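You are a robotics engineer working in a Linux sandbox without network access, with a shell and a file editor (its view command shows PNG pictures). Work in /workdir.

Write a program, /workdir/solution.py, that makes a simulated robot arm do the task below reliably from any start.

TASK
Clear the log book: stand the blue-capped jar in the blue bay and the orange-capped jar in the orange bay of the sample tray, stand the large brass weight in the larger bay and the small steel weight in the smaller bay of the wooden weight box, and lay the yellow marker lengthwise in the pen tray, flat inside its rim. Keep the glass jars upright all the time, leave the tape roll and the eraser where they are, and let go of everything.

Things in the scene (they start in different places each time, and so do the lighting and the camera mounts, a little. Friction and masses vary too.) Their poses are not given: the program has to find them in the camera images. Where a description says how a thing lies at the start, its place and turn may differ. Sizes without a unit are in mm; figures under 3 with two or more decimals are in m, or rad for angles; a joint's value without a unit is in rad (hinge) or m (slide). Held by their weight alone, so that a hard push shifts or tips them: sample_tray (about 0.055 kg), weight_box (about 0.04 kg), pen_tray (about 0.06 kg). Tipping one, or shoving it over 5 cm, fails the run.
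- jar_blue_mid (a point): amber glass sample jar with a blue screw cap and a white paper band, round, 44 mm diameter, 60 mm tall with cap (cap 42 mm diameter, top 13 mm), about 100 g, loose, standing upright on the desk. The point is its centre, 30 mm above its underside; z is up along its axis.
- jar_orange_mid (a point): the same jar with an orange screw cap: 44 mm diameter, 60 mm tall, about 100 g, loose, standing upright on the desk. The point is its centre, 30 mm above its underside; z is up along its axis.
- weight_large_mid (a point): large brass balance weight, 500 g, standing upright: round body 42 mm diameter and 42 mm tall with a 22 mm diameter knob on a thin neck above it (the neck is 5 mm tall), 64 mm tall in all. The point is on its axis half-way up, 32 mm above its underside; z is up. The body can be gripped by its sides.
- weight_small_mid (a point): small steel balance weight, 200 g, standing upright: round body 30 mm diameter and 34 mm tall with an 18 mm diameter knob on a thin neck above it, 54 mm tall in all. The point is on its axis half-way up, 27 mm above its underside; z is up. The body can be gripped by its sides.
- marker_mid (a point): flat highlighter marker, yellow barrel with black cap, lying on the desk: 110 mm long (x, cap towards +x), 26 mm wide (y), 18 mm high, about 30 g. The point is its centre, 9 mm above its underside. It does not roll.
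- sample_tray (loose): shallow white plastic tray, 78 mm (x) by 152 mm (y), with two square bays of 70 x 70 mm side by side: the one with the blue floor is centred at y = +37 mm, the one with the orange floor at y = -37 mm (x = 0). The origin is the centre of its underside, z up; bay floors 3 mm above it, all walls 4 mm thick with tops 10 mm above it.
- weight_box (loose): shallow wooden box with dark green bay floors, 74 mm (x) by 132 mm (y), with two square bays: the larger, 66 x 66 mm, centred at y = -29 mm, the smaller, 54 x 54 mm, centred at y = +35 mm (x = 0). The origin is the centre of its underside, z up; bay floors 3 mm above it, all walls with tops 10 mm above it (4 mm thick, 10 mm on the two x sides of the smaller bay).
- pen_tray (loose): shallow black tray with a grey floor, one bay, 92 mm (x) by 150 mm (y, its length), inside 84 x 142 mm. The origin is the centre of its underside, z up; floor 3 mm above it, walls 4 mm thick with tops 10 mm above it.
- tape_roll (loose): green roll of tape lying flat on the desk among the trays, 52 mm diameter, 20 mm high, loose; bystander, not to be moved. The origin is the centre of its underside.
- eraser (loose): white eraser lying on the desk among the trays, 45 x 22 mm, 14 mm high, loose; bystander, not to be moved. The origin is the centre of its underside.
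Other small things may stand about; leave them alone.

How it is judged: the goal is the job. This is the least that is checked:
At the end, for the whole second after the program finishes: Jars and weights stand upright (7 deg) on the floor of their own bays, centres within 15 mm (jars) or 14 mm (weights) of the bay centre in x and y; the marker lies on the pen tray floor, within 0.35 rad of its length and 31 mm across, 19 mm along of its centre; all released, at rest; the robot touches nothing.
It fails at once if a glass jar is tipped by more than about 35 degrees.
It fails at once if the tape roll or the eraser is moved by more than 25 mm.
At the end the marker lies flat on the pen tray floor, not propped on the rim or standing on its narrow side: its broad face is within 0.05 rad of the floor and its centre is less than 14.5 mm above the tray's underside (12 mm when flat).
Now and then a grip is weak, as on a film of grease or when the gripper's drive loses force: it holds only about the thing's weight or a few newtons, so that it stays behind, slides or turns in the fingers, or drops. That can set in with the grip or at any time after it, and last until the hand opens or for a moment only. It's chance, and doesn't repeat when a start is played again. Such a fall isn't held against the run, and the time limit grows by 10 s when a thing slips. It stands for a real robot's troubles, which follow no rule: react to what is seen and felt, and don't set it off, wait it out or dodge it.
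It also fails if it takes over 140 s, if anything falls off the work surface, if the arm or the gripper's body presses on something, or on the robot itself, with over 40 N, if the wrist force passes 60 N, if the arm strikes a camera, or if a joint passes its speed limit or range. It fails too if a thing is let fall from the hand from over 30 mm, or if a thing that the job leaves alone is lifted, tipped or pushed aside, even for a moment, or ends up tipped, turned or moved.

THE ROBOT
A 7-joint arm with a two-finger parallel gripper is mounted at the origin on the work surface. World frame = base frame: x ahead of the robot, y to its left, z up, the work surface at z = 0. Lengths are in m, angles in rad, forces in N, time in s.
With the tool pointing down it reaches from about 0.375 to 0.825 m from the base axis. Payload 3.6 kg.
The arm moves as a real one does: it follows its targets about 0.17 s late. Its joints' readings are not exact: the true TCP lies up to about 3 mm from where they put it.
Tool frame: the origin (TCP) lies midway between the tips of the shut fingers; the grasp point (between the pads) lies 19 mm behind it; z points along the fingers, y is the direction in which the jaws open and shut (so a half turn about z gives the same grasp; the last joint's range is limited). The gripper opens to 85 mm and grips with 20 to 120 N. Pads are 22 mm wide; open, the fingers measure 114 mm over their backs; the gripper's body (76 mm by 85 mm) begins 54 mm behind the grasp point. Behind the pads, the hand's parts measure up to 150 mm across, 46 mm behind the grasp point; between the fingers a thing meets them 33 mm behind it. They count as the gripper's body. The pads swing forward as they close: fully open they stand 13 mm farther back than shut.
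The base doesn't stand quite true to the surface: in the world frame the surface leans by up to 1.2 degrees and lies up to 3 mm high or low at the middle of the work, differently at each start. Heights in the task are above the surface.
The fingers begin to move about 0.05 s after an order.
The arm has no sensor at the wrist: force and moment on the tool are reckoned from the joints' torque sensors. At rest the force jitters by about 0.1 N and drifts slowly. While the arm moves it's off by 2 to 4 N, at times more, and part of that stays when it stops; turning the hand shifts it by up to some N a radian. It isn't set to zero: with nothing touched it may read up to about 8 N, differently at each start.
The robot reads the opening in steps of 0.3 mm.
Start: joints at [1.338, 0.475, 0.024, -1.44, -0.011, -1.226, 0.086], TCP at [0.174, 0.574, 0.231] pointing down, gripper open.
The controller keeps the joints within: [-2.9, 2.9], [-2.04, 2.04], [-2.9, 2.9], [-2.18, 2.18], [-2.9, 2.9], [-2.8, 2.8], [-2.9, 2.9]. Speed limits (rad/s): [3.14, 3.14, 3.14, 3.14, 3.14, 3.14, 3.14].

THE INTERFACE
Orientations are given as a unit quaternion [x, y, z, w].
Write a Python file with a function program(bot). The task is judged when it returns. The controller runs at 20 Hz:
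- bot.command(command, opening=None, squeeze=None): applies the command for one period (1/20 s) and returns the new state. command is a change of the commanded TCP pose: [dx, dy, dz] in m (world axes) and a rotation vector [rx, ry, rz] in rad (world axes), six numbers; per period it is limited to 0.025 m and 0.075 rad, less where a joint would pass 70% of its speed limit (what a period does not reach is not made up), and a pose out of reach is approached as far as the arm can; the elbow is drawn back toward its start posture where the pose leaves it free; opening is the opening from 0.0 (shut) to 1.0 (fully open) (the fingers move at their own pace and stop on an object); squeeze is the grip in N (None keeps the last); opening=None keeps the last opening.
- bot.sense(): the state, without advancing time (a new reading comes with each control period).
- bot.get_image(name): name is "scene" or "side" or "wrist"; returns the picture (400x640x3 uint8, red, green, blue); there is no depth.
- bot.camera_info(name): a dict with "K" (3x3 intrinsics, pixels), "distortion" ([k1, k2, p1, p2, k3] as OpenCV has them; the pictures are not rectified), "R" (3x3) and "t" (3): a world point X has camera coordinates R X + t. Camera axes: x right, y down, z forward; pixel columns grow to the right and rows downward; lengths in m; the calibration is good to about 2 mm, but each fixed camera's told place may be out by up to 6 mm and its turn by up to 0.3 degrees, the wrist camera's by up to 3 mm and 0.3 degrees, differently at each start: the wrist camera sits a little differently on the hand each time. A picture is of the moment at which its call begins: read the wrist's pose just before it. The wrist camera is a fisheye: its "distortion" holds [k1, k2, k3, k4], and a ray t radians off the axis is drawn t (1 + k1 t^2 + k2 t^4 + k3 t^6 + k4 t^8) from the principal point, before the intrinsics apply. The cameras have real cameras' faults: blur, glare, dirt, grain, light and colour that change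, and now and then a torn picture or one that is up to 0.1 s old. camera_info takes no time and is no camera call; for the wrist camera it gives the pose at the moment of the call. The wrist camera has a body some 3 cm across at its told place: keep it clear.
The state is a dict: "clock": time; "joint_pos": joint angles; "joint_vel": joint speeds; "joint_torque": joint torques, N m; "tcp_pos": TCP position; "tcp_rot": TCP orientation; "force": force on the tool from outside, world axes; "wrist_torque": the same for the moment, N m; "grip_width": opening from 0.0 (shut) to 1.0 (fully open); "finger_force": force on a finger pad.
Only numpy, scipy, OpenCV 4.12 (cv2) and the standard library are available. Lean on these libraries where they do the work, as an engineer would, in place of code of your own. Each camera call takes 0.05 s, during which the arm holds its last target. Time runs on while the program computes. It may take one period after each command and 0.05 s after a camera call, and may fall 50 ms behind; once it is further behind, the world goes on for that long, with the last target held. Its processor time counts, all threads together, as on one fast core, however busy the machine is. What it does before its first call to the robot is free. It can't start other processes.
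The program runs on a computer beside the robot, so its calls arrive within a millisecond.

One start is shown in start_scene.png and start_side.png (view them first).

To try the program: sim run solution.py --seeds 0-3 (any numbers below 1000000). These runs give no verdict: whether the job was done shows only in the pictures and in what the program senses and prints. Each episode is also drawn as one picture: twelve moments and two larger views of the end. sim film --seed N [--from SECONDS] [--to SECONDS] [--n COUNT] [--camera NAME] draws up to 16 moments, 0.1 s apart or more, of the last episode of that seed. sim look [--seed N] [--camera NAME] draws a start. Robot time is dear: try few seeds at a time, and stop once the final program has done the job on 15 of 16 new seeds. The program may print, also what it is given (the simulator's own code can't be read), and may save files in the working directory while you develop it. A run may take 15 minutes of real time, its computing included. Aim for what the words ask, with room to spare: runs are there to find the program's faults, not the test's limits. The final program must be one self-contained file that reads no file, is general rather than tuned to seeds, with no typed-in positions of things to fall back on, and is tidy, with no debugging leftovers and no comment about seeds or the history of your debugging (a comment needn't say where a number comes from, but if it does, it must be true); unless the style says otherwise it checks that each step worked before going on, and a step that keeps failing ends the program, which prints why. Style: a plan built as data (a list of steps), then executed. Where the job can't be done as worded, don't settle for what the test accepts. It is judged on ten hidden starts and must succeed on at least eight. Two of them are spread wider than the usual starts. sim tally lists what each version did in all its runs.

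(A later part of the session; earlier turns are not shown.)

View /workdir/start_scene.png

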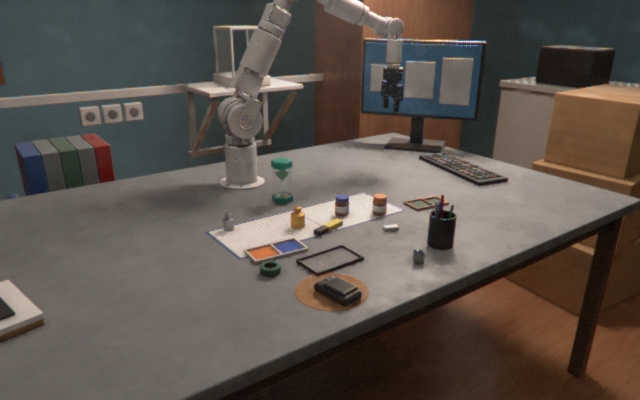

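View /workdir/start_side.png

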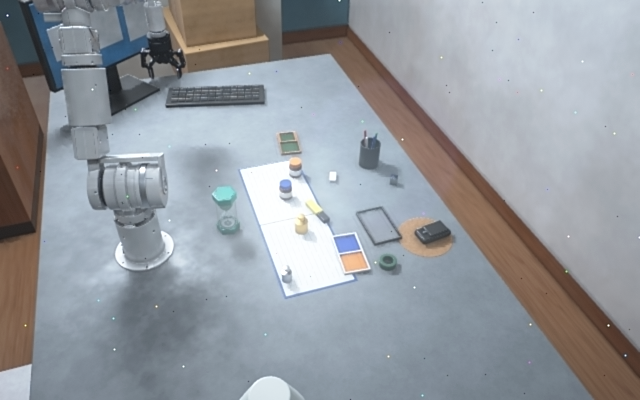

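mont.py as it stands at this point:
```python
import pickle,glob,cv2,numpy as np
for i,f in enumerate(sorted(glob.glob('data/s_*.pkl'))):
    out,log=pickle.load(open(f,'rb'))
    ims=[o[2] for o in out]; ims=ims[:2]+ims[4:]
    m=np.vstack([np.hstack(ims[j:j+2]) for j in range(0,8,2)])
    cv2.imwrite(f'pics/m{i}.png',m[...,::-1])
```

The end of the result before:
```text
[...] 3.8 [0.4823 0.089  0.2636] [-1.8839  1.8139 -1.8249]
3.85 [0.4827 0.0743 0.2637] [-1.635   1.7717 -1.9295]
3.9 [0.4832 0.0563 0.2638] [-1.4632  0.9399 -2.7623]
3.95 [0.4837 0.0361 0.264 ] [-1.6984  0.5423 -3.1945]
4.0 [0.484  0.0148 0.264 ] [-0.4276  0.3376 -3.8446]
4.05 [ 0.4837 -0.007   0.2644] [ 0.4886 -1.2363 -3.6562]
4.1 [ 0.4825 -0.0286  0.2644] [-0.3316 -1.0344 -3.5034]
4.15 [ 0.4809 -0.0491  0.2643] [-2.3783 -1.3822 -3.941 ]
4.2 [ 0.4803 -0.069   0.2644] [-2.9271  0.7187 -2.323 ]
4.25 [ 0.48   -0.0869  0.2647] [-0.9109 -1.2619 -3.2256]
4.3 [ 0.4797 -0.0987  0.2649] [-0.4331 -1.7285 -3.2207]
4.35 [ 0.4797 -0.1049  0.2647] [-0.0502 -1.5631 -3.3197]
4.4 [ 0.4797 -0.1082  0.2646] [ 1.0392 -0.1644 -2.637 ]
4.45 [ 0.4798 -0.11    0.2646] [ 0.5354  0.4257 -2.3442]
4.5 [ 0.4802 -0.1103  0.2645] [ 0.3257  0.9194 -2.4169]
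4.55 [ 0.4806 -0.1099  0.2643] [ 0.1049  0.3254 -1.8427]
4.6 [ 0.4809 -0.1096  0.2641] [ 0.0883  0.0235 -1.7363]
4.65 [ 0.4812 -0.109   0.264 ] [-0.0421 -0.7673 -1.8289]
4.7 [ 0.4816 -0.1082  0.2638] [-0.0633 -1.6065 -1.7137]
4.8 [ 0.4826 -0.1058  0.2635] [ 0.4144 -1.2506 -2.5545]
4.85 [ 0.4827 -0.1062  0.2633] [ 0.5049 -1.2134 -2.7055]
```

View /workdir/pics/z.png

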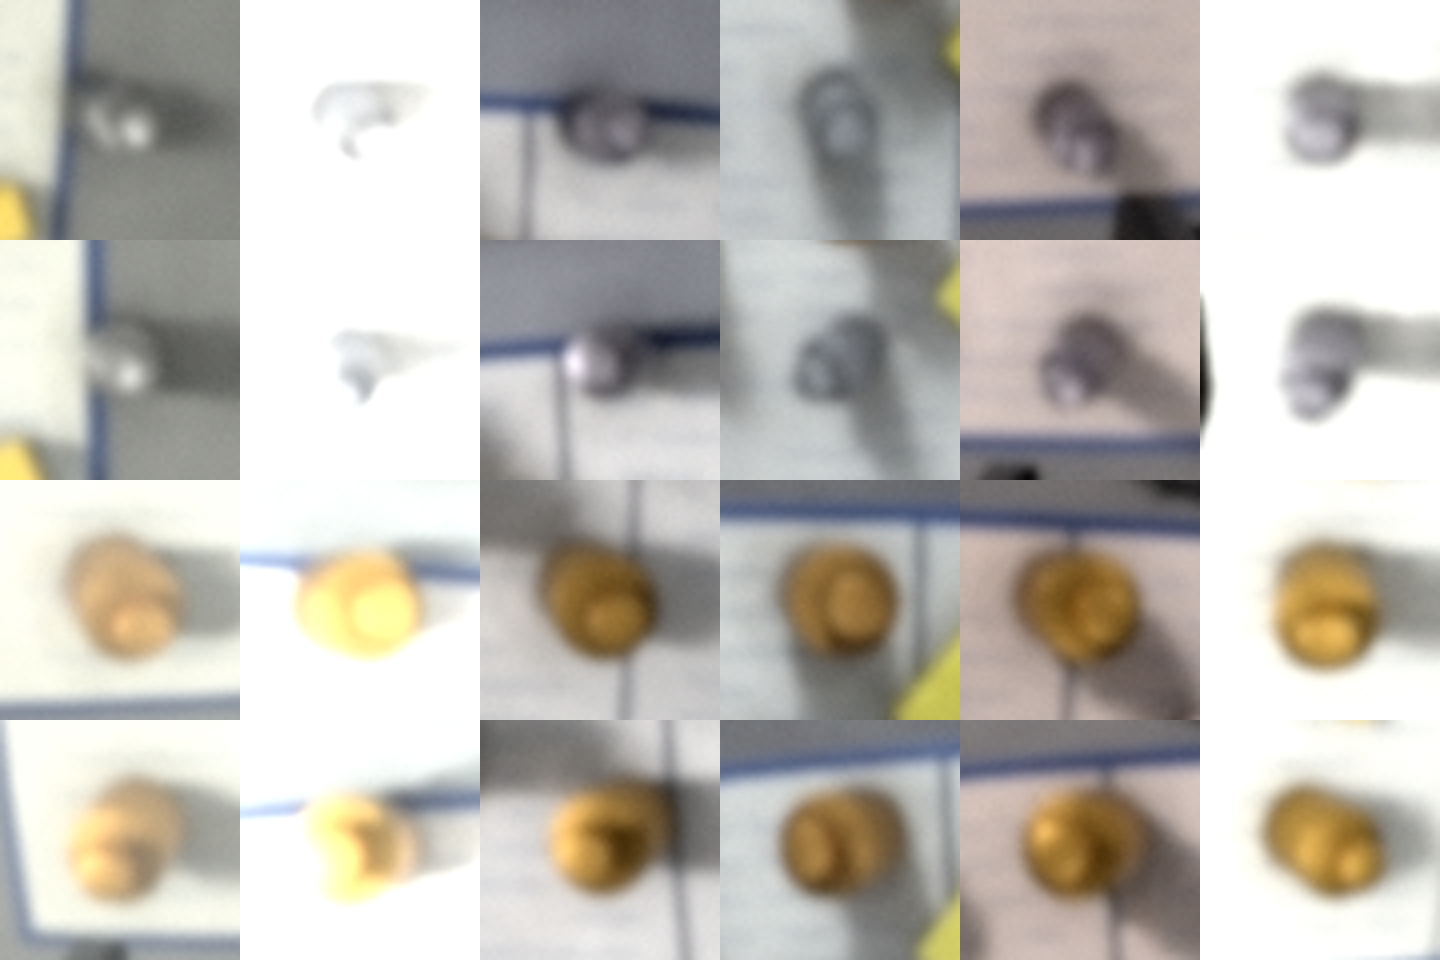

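```bash
cd /workdir; cat > vis.py <<'E'
import itertools
from dataclasses import dataclass

import cv2
import numpy as np
from scipy import ndimage
from scipy.spatial.transform import Rotation

cv2.setNumThreads(1)

# ---------------------------------------------------------------- the things

# Pictures are held as (lightness, red - green, yellow - blue). An outline is
# tagged with the way these change from outside to inside; ANY takes any change.
BLUE = (0.0, -0.3, -0.8)
ORANGE = (0.0, 0.8, 0.45)
YELLOW = (0.0, 0.0, 0.8)
BRASS = (0.0, 0.3, 1.0)
GREEN = (-0.25, -1.0, 0.0)
WOOD = (0.0, 1.0, 0.6)
DARK = (-0.6, 0.0, 0.0)
PALE = (0.6, 0.0, 0.0)
ANY = None


@dataclass(frozen=True)
class Drum:
    """An upright cylinder on a thing's axis."""
    radius: float
    bottom: float
    top: float
    tint: tuple
    covered: bool = False


@dataclass(frozen=True)
class Slab:
    """A box in a thing's frame; `hollow` ones are seen from inside, like a bay."""
    centre: tuple
    size: tuple
    bottom: float
    top: float
    tint: tuple
    hollow: bool = False


def jar(tint):
    return (Drum(0.021, 0.047, 0.060, tint), Drum(0.022, 0.0, 0.047, ANY, covered=True))


SHAPES = {
    "blue jar": jar(BLUE),
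    "orange jar": jar(ORANGE),
    "brass weight": (Drum(0.021, 0.0, 0.042, BRASS), Drum(0.011, 0.047, 0.064, ANY)),
    "steel weight": (Drum(0.015, 0.0, 0.034, ANY), Drum(0.009, 0.039, 0.054, ANY)),
    "marker": (Slab((-0.018, 0), (0.074, 0.026), 0.0, 0.018, YELLOW),
               Slab((0.037, 0), (0.036, 0.026), 0.0, 0.018, DARK)),
    "sample tray": (Slab((0, 0.037), (0.070, 0.070), 0.003, 0.010, BLUE, True),
                    Slab((0, -0.037), (0.070, 0.070), 0.003, 0.010, ORANGE, True)),
    "weight box": (Slab((0, -0.029), (0.066, 0.066), 0.003, 0.010, GREEN, True),
                   Slab((0, 0.035), (0.054, 0.054), 0.003, 0.010, GREEN, True),
                   Slab((0, 0), (0.074, 0.132), 0.0, 0.010, WOOD)),
    "pen tray": (Slab((0, 0), (0.084, 0.142), 0.003, 0.010, PALE, True),
                 Slab((0, 0), (0.092, 0.150), 0.0, 0.010, DARK)),
}


def is_round(name):
    return isinstance(SHAPES[name][0], Drum)


def turn(yaw, xy):
    c, s = np.cos(yaw), np.sin(yaw)
    return np.stack([c * xy[..., 0] - s * xy[..., 1], s * xy[..., 0] + c * xy[..., 1]], -1)


# -------------------------------------------------------------------- vision

def pad_setback(gap):
    """How far the pad tips stand behind the TCP at a given opening."""
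    return 0.013 * (gap / 0.085) ** 2.5


class View:
    """One picture with its camera model and the pixels that can be trusted."""

    def __init__(self, camera, info, image, state):
        self.wrist = camera == "wrist"
        self.K, self.R, self.t = (np.asarray(info[k], np.float32) for k in "KRt")
        self.dist = np.asarray(info["distortion"], np.float32)
        self.eye = -self.R.T @ self.t
        self.image = image
        rgb = cv2.GaussianBlur(image.astype(np.float32), (0, 0), 1.0 if self.wrist else 0.7)
        level = np.median(rgb[100:240:4, 200:440:4].reshape(-1, 3), axis=0)
        mix = np.float32([[1 / 3, 1 / 3, 1 / 3], [1, -1, 0], [0.5, 0.5, -1]])
        free = np.ones(image.shape[:2], np.float32)
        if self.wrist:
            self._hide_hand(free, state)
        self.map = np.dstack([cv2.transform(rgb, mix / (level + 8)), free])
        self.blur = 2.0 if self.wrist else 1.0

    def _hide_hand(self, free, state):
        gap = 0.085 * state["grip_width"]
        tip, half = -pad_setback(gap), gap / 2
        pad = [(0.012, half - 0.001, tip + 0.003), (0.012, half + 0.012, tip + 0.003),
               (0.012, half - 0.001, tip - 0.036), (0.020, half + 0.022, tip - 0.036)]
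        link = [(0.022, half - 0.001, tip - 0.036), (0.022, half + 0.034, tip - 0.040),
                (0.022, 0.078, -0.075), (0.022, 0.066, -0.115), (0.022, 0.0, -0.075), (0.022, 0.0, -0.115)]
        palm = [(0.030, 0.045, -0.068), (0.030, -0.001, -0.068), (0.040, 0.045, -0.12), (0.040, -0.001, -0.12)]
        hand = Rotation.from_quat(state["tcp_rot"])
        for part, side in itertools.product((pad, link, palm), (1, -1)):
            corners = np.vstack([np.multiply(part, (1, side, 1)), np.multiply(part, (-1, side, 1))])
            pixels = self.project(hand.apply(corners) + state["tcp_pos"])
            cv2.fillConvexPoly(free, cv2.convexHull(np.int32(pixels)), 0)
        free[:] = cv2.erode(free, np.ones((9, 9), np.uint8))

    def project(self, points):
        p = (np.asarray(points, np.float32).reshape(-1, 3) @ self.R.T + self.t).T
        r = np.hypot(p[0], p[1]) + 1e-9
        if self.wrist:
            a = np.minimum(np.arctan2(r, p[2]), 1.6)
            scale = a * (1 + a * a * (self.dist[0] + a * a * self.dist[1])) / r
        else:
            scale = (1 + self.dist[0] * (r / p[2]) ** 2) / p[2]
        pixels = np.stack([self.K[0, 0] * p[0] * scale + self.K[0, 2],
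                           self.K[1, 1] * p[1] * scale + self.K[1, 2]], -1)
        return pixels.reshape(np.shape(points)[:-1] + (2,))

    def sample(self, pixels):
        """Colour and trust (0 or 1) at a 2-D array of pixel positions."""
        values = cv2.remap(self.map, np.ascontiguousarray(pixels, np.float32), None, cv2.INTER_LINEAR)
        return values[..., :3], values[..., 3] > 0.99


def outline(part, poses, eye):
    """Points (pose, point, xyz) once round a part as seen from `eye`, and which of their links show."""
    to_eye = eye[:2] - poses[:, :2]
    if isinstance(part, Drum):
        spread = np.arccos(np.minimum(part.radius / (np.hypot(*to_eye.T) + 1e-9), 1))[:, None]
        near = spread * np.linspace(-1, 1, 7)
        side = spread * np.ones(1)
        far = np.pi + (np.pi - spread) * np.linspace(-1, 1, 11)
        angle = np.hstack([near, side, far, -side, -side]) + np.arctan2(to_eye[:, 1:], to_eye[:, :1])
        xy = part.radius * np.stack([np.cos(angle), np.sin(angle)], -1)
        rise = np.r_[np.zeros(7), 0.5, np.ones(11), 0.5, 0] * np.ones((len(poses), 1))
        shown = np.ones(20)
        shown[8:18] = not part.covered
    else:
        corners = part.centre + np.array([(1, -1), (1, 1), (-1, 1), (-1, -1), (1, -1)]) * np.divide(part.size, 2)
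        local = np.linspace(corners[:-1], corners[1:], 8, axis=1).reshape(-1, 2)
        normals = np.repeat([(1, 0), (0, 1), (-1, 0), (0, -1)], 8, axis=0)
        facing = ((turn(-poses[:, 3], to_eye)[:, None] - local) * normals).sum(-1) > 0
        rise = (facing == part.hollow).astype(float)
        xy = turn(poses[:, 3:], local[None])
        shown = (np.arange(31) % 8 < 7).astype(float)
    z = poses[:, 2:3] + part.bottom + rise * (part.top - part.bottom)
    return np.dstack([poses[:, None, :2] + xy, z]), shown


def evidence(name, poses, view):
    """Edge strength summed along the outline at each pose, and the outline's visible length."""
    total, length = 0.0, 0.0
    for part in SHAPES[name]:
        points, shown = outline(part, poses, view.eye)
        pixels = view.project(points)
        link = np.diff(pixels, axis=1)
        middle = pixels[:, :-1] + link / 2
        size = np.hypot(link[..., 0], link[..., 1]) + 1e-6
        inward = link[..., ::-1] * np.float32([1, -1]) * (view.blur / size)[..., None]
        (inner, seen_in), (outer, seen_out) = view.sample(middle + inward), view.sample(middle - inward)
        step = inner - outer
        if part.tint is ANY:
            strength = np.sqrt((step * step) @ np.float32([1, 0.3, 0.3]))
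        else:
            strength = step @ np.float32(part.tint)
        strength = np.sign(strength) * np.log1p(np.abs(strength) / 0.06)
        weight = size * shown * (seen_in & seen_out)
        total = total + (strength * weight).sum(1)
        length = length + weight.sum(1)
    return total, length


def score(name, poses, views):
    """Mean edge strength over all views, for each pose (x, y, z of the underside, yaw)."""
    total, length = np.sum([evidence(name, np.atleast_2d(poses), view) for view in views], axis=0)
    return total / (length + 20)


def refine(name, poses, views, step, free_z=False, rounds=4):
    """Climb the score from each of several poses with shrinking steps."""
    poses = np.array(poses, float, ndmin=2)
    axes = [(0, -1, 1), (0, -1, 1), (0, -1.5, 1.5) if free_z else (0,), (0,) if is_round(name) else (0, -18, 18)]
    moves = np.array(list(itertools.product(*axes)))
    for _ in range(rounds):
        trials = poses[:, None] + step * moves
        scores = score(name, trials.reshape(-1, 4), views).reshape(len(poses), -1)
        poses = trials[np.arange(len(poses)), scores.argmax(1)]
        step *= 0.65
    return poses, scores.max(1)


CELL = 0.004
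GRID = np.stack(np.meshgrid(np.arange(0.16, 0.92, CELL), np.arange(-0.62, 0.62, CELL), indexing="ij"), -1)
IN_REACH = (np.hypot(*GRID.T).T > 0.32) & (np.hypot(*GRID.T).T < 0.81) & (GRID[..., 0] > 0.25)


def plan_view(view, height):
    """A picture laid onto the level plane at a height: colours and trust for each grid cell."""
    return view.sample(view.project(np.dstack([GRID, np.full(GRID.shape[:2], height)])))


def mosaic(views, height):
    """All wrist pictures merged on a level plane, the steepest looks counting most."""
    total, weights = 0.0, 1e-9
    for view in views:
        if view.wrist:
            colours, seen = plan_view(view, height)
            weight = seen / (1 + ((GRID - view.eye[:2]) ** 2).sum(-1) / 0.2 ** 2) ** 3
            total, weights = total + colours * weight[..., None], weights + weight
    return np.float32(total / weights[..., None]), weights > 1e-6


def candidates(name, views, allowed, count):
    """Likely poses of a thing: peaks of its plan-view pattern matched against the mosaic."""
    parts = SHAPES[name]
    colours, seen = mosaic(views, parts[0].top)
    span = np.arange(-24, 25) * CELL
    offsets = np.stack(np.meshgrid(span, span, indexing="ij"), -1)
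    yaws = [0.0] if is_round(name) else np.arange(0, 2 * np.pi, np.pi / 18)
    responses = []
    for yaw in yaws:
        local = turn(-yaw, offsets)
        pattern = np.zeros(offsets.shape[:2] + (3,), np.float32)
        for part in parts[:1] if is_round(name) else parts:
            if is_round(name):
                outside = np.hypot(*local.T).T - part.radius
            else:
                outside = (np.abs(local - part.centre) - np.divide(part.size, 2)).max(-1)
            ridge = -outside * np.exp(-0.5 * (outside / 0.005) ** 2)
            ridge[ridge > 0] /= ridge[ridge > 0].sum()
            ridge[ridge < 0] /= -ridge[ridge < 0].sum()
            pattern += ridge[..., None] * np.float32(part.tint or PALE)
        responses.append(sum(cv2.filter2D(colours[..., c], -1, pattern[..., c])
                             for c in range(3) if pattern[..., c].any()))
    response = np.max(responses, axis=0)
    if parts[0].tint is ANY:
        slope = ndimage.gaussian_gradient_magnitude(colours[..., 0], 0.7)
        response = np.abs(response) + 3 * cv2.GaussianBlur(slope, (0, 0), 2.5)
    response[~(allowed & ndimage.binary_erosion(seen, iterations=4))] = 0
    peaks = np.argwhere((response == ndimage.maximum_filter(response, 5)) & (response > 0))
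    peaks = peaks[np.argsort(-response[tuple(peaks.T)])[:count]]
    best_yaw = np.take(yaws, np.argmax(responses, axis=0)[tuple(peaks.T)])
    return np.c_[GRID[tuple(peaks.T)], np.zeros(len(peaks)), best_yaw]


def distance_to(name, pose, xy):
    """Horizontal distance from points to a thing's footprint (negative inside)."""
    local = turn(-pose[3], xy - pose[:2])
    if is_round(name):
        return np.linalg.norm(local, axis=-1) - max(part.radius for part in SHAPES[name])
    return np.min([(np.abs(local - part.centre) - np.divide(part.size, 2)).max(-1) for part in SHAPES[name]], axis=0)
E
cat > t1.py <<'E'
import pickle,glob,time,sys
from vis import *
np.set_printoptions(precision=4,suppress=True,linewidth=200)
def draw(v,poses):
    im=v.image.copy(); im[v.map[...,3]<.5]//=2; im[v.map[...,3]<.5]+=np.uint8([60,0,0])
    for n,p in poses.items():
        for part in SHAPES[n]:
            pts,sh=outline(part,p[None],v.eye); px=v.project(pts)[0]
            for a,b,s in zip(px[:-1],px[1:],sh):
                if s: cv2.line(im,tuple(np.int32(a*16)),tuple(np.int32(b*16)),(255,0,255),1,cv2.LINE_AA,4)
    return im
if __name__=='__main__':
  for i,f in enumerate(sorted(glob.glob('data/s_*.pkl'))):
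    out,log=pickle.load(open(f,'rb'))
    t=time.process_time()
    views=[View(*o) for o in out[2:]]
    allowed=IN_REACH.copy(); poses={}
    for n in ["sample tray","weight box","pen tray","marker","blue jar","orange jar","brass weight","steel weight"]:
        c=candidates(n,views,allowed,80 if n[:2]=='st' else 8)
        p,s=refine(n,c,views,0.005)
        o=np.argsort(-s); b=p[o[0]]
        sec=[k for k in o if np.hypot(*(p[k]-b)[:2])>0.02]
        q,s2=refine(n,b,[v for v in views if v.wrist],0.003,True,7)
        poses[n]=q[0]
        allowed&=distance_to(n,q[0],GRID)>0.012
        print(i,n,'rank',o[0],'%.2f'%s[o[0]],'second %.2f'%s[sec[0]] if sec else '',p[sec[0]][:2] if sec else '',b,q[0],np.round([score(n,q,[v])[0] for v in views],1))
    print('cpu',time.process_time()-t)
    ims=[draw(v,poses) for v in views]
    cv2.imwrite(f'pics/m{i}.png',np.vstack([np.hstack(ims[j:j+2]) for j in range(0,8,2)])[...,::-1])
E
python3 t1.py
```

```text
0 sample tray rank 0 1.46 second 0.97 [ 0.6971 -0.2897] [ 0.6709 -0.2487  0.      6.032 ] [ 0.6716 -0.2511 -0.006   6.0393] [1.2 0.6 1.2 1.3 1.4 1.6 1.7 1.4]
0 weight box rank 0 1.05 second 0.58 [ 0.5759 -0.0295] [ 0.5585 -0.0985  0.      6.0241] [ 0.5579 -0.098  -0.0009  6.0167] [0.9 0.1 0.9 1.1 1.2 0.9 1.4 1.1]
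0 pen tray rank 0 0.59 second 0.26 [ 0.4214 -0.2541] [0.584  0.34   0.     2.9219] [0.5839 0.3389 0.0019 2.9372] [ 0.7 -0.4  0.7  0.7  0.4  0.2  0.7  1. ]
0 marker rank 0 1.27 second 0.94 [ 0.4443 -0.256 ] [ 0.432  -0.224   0.      1.9199] [ 0.4293 -0.2259 -0.0032  1.9393] [1.  0.4 1.  1.1 1.3 1.4 1.1 1.2]
0 blue jar rank 0 1.15 second 0.44 [ 0.7917 -0.2116] [0.4341 0.1088 0.     0.    ] [ 0.4305  0.1111 -0.0049  0.    ] [0.9 0.3 1.  1.1 1.2 1.2 0.6 0.7]
0 orange jar rank 0 1.25 second 0.88 [0.4038 0.2278] [0.5701 0.1694 0.     0.    ] [ 0.569   0.1684 -0.0012  0.    ] [1.2 0.6 1.4 1.4 0.8 0.6 1.1 1.4]
0 brass weight rank 0 1.10 second 0.62 [ 0.7643 -0.1544] [0.4011 0.2306 0.     0.    ] [0.401  0.23   0.0048 0.    ] [0.9 0.6 1.  0.9 1.  1.  1.2 0. ]
0 steel weight rank 39 1.05 second 0.97 [ 0.4976 -0.304 ] [ 0.4243 -0.1837  0.      0.    ] [ 0.4191 -0.1917 -0.0114  0.    ] [0.9 1.  1.  1.  1.  1.5 0.  1. ]
cpu 8.191263003
1 sample tray rank 6 0.51 second 0.51 [0.6047 0.1516] [0.6775 0.16   0.     4.8421] [0.6771 0.16   0.0056 4.8547] [0.1 0.2 0.6 0.8 0.5 0.2 0.3 0.7]
1 weight box rank 3 0.47 second 0.46 [0.6501 0.0995] [0.6553 0.064  0.     3.3028] [0.6543 0.0642 0.0058 3.2935] [-0.2  0.5  0.6  0.7  0.6  0.4  0.5  0.7]
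1 pen tray rank 0 0.60 second 0.27 [ 0.5939 -0.1829] [ 0.6145 -0.2175  0.      2.8373] [ 0.6155 -0.2178 -0.005   2.8546] [-0.4  0.8  0.4  0.7  0.9  0.7  0.9  0.5]
1 marker rank 0 1.01 second 0.47 [ 0.5026 -0.1739] [ 0.439  -0.2101  0.      0.4131] [ 0.4396 -0.2101 -0.0006  0.4359] [0.1 0.8 0.9 1.1 1.  0.9 1.  1.1]
1 blue jar rank 0 1.00 second 0.44 [ 0.7803 -0.1914] [ 0.532  -0.0301  0.      0.    ] [ 0.5319 -0.0301 -0.0016  0.    ] [0.4 1.1 0.9 1.  1.1 0.6 0.8 1. ]
1 orange jar rank 0 0.89 second 0.63 [0.5379 0.1997] [ 0.4221 -0.128   0.      0.    ] [ 0.4208 -0.1297 -0.006   0.    ] [0.5 1.  0.7 0.8 0.9 0.7 0.  0. ]
1 brass weight rank 0 0.85 second 0.61 [ 0.749  -0.1784] [0.536 0.2   0.    0.   ] [ 0.5353  0.1987 -0.0067  0.    ] [0.4 0.7 1.1 0.9 0.8 0.6 0.5 0.9]
1 steel weight rank 0 1.11 second 1.00 [0.6598 0.2227] [0.6496 0.2443 0.     0.    ] [ 0.6528  0.2494 -0.0122  0.    ] [0.8 0.9 0.7 1.1 1.2 0.9 1.1 0.9]
cpu 8.287160423999998
2 sample tray rank 0 1.51 second 1.00 [0.6807 0.012 ] [0.644  0.0469 0.     0.0448] [ 0.6437  0.0467 -0.0006  0.0523] [1.1 1.  1.5 1.5 1.4 1.5 1.5 1.6]
2 weight box rank 0 0.82 second 0.44 [0.5299 0.4499] [0.5181 0.38   0.     6.1087] [0.5179 0.3791 0.0052 6.0979] [-0.1  0.2  1.2  0.9  0.4  0.3  0.6  1.3]
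2 pen tray rank 0 0.38 second 0.25 [0.4808 0.252 ] [ 0.5338 -0.4171  0.      0.    ] [ 0.5334 -0.4235 -0.0115  0.0237] [1.  1.1 0.2 0.4 0.7 0.9 1.1 0.4]
2 marker rank 0 1.31 second 0.75 [ 0.443  -0.2543] [ 0.4687 -0.228   0.      0.6462] [ 0.4679 -0.2286 -0.0029  0.6495] [0.8 0.7 1.2 1.2 1.2 1.4 1.4 1.3]
2 blue jar rank 0 1.38 second 0.62 [0.4743 0.0925] [0.4906 0.1989 0.     0.    ] [ 0.4899  0.1987 -0.0018  0.    ] [1.1 1.  1.2 1.2 1.3 1.  1.4 1.3]
2 orange jar rank 0 1.46 second 1.06 [0.4771 0.0163] [0.5117 0.1153 0.     0.    ] [ 0.5107  0.1158 -0.0044  0.    ] [1.4 1.  1.3 1.6 1.3 0.8 1.6 1.5]
2 brass weight rank 0 1.27 second 0.57 [ 0.757  -0.2123] [0.4753 0.02   0.     0.    ] [0.4753 0.0195 0.     0.    ] [0.8 1.2 1.  1.1 1.2 1.2 1.  1. ]
2 steel weight rank 11 1.23 second 1.16 [0.5003 0.1837] [ 0.5451 -0.0315  0.      0.    ] [ 0.544  -0.0306 -0.0122  0.    ] [0.9 1.  0.9 0.9 1.  1.4 1.5 1.2]
cpu 8.867923313999999
3 sample tray rank 0 1.75 second 1.14 [ 0.6751 -0.14  ] [ 0.6505 -0.0727  0.      0.2838] [ 0.6509 -0.0725 -0.0034  0.2723] [1.4 1.2 1.7 1.6 1.8 1.8 1.9 1.8]
3 weight box rank 0 1.07 second 0.62 [0.6134 0.4367] [ 0.6113  0.3673  0.     -0.0452] [ 0.6103  0.3665  0.0012 -0.0298] [0.5 0.3 1.3 1.1 0.8 0.5 0.8 1.5]
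3 pen tray rank 0 0.82 second 0.49 [ 0.388  -0.2254] [ 0.4734 -0.216   0.      0.0205] [ 0.4721 -0.2153 -0.0017  0.0321] [1.2 0.9 0.5 0.7 1.  0.6 1.  0.8]
3 marker rank 0 1.48 second 1.06 [ 0.4771 -0.0042] [ 0.5    -0.0305  0.      5.5252] [ 0.5    -0.0295 -0.0007  5.5178] [1.  1.  1.3 1.4 1.5 1.4 1.2 1.6]
3 blue jar rank 0 1.60 second 0.65 [ 0.7735 -0.2123] [0.5135 0.1494 0.     0.    ] [ 0.5135  0.1491 -0.0006  0.    ] [1.4 1.  1.4 1.4 1.5 1.3 1.5 1.5]
3 orange jar rank 0 1.62 second 1.14 [0.523 0.039] [ 0.3734 -0.264   0.      0.    ] [ 0.3741 -0.263   0.0025  0.    ] [1.4 1.3 1.4 1.3 0.9 1.6 0.  1.5]
3 brass weight rank 0 1.31 second 0.79 [ 0.7523 -0.1706] [0.5221 0.0386 0.     0.    ] [ 0.5215  0.039  -0.0014  0.    ] [1.  1.  1.  1.1 1.4 1.2 1.4 1.1]
3 steel weight rank 25 1.30 second 1.16 [0.4496 0.0569] [ 0.5371 -0.0237  0.      0.    ] [ 0.5369 -0.0245  0.0011  0.    ] [0.8 1.  1.5 0.8 1.2 1.3 1.1 1. ]
cpu 9.293240593000004
4 sample tray rank 0 1.69 second 1.04 [0.5328 0.2853] [0.5729 0.324  0.     6.1649] [0.5734 0.3236 0.0004 6.1649] [0.9 0.3 1.8 1.6 1.6 1.8 1.8 1.9]
4 weight box rank 0 1.03 second 0.54 [ 0.5574 -0.232 ] [ 0.5381 -0.2979  0.      6.0241] [ 0.5369 -0.3001 -0.0071  6.0161] [0.7 0.3 0.8 0.9 1.2 1.4 1.5 1. ]
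4 pen tray rank 0 0.71 second 0.34 [ 0.612  -0.0887] [ 0.6094 -0.1109  0.      2.9918] [ 0.6094 -0.1097 -0.0079  2.9896] [0.4 0.4 0.5 0.7 0.8 0.7 1.1 0.7]
4 marker rank 0 1.38 second 1.03 [0.475  0.3113] [0.4409 0.3094 0.     3.2914] [0.4426 0.3071 0.0042 3.3059] [1.1 0.5 1.5 1.3 1.3 1.4 1.5 0.1]
4 blue jar rank 0 1.56 second 0.70 [0.5175 0.3113] [0.5309 0.1226 0.     0.    ] [ 0.5299  0.1231 -0.002   0.    ] [1.3 0.7 1.4 1.4 1.2 1.5 1.6 1.6]
4 orange jar rank 0 1.56 second 0.99 [0.5263 0.0043] [ 0.4575 -0.068   0.      0.    ] [ 0.4573 -0.0689 -0.0011  0.    ] [1.6 0.7 1.4 1.3 1.5 1.6 1.  1.1]
4 brass weight rank 0 1.35 second 0.57 [ 0.7814 -0.144 ] [0.5263 0.0008 0.     0.    ] [ 0.5254  0.002  -0.0045  0.    ] [1.  0.5 1.3 1.1 1.2 1.4 1.4 1.3]
4 steel weight rank 31 1.22 second 1.16 [ 0.3954 -0.2176] [0.8197 0.0512 0.     0.    ] [ 0.8252  0.0567 -0.0065  0.    ] [0.5 0.7 0.  0.  0.  1.5 1.6 0.8]
cpu 8.446719191999996
5 sample tray rank 0 1.41 second 0.91 [ 0.52   -0.4803] [ 0.536  -0.4123  0.      6.0391] [ 0.5362 -0.4128 -0.0011  6.0557] [0.3 1.  1.1 1.2 1.4 1.6 1.7 1.4]
5 weight box rank 0 0.95 second 0.52 [0.62   0.1386] [0.608  0.0709 0.     6.1087] [0.6075 0.0703 0.0015 6.096 ] [-0.1  0.6  1.1  1.2  0.9  0.4  1.   1.4]
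5 pen tray rank 0 0.67 second 0.35 [0.592  0.2731] [0.6221 0.3026 0.     0.    ] [ 0.6233  0.3048 -0.0048 -0.0096] [-0.5  0.8  0.7  0.8  0.5  0.4  0.5  1.1]
5 marker rank 0 1.18 second 0.90 [0.4896 0.0819] [0.5051 0.1134 0.     1.0852] [0.5053 0.1121 0.0023 1.0852] [0.4 0.6 1.3 1.4 1.  0.5 1.2 1.5]
5 blue jar rank 0 1.22 second 0.52 [0.4688 0.0969] [0.523  0.2981 0.     0.    ] [ 0.523   0.297  -0.0039  0.    ] [0.4 1.  1.2 1.1 0.9 0.8 1.3 1.4]
5 orange jar rank 0 1.35 second 0.93 [0.4203 0.0896] [ 0.472 -0.192  0.     0.   ] [ 0.474  -0.1926 -0.0025  0.    ] [0.5 0.9 1.1 1.2 1.3 1.4 1.2 1.4]
5 brass weight rank 0 1.21 second 0.62 [ 0.7509 -0.1757] [0.4158 0.0941 0.     0.    ] [ 0.4144  0.0916 -0.0068  0.    ] [0.5 0.9 1.  1.2 1.2 1.1 0.  0. ]
5 steel weight rank 9 1.21 second 1.09 [0.5197 0.2744] [ 0.4561 -0.1182  0.      0.    ] [ 0.4566 -0.1205 -0.0065  0.    ] [0.8 1.  0.9 1.1 0.9 1.3 1.  1.2]
cpu 8.661273832
```

View /workdir/pics/m1.png

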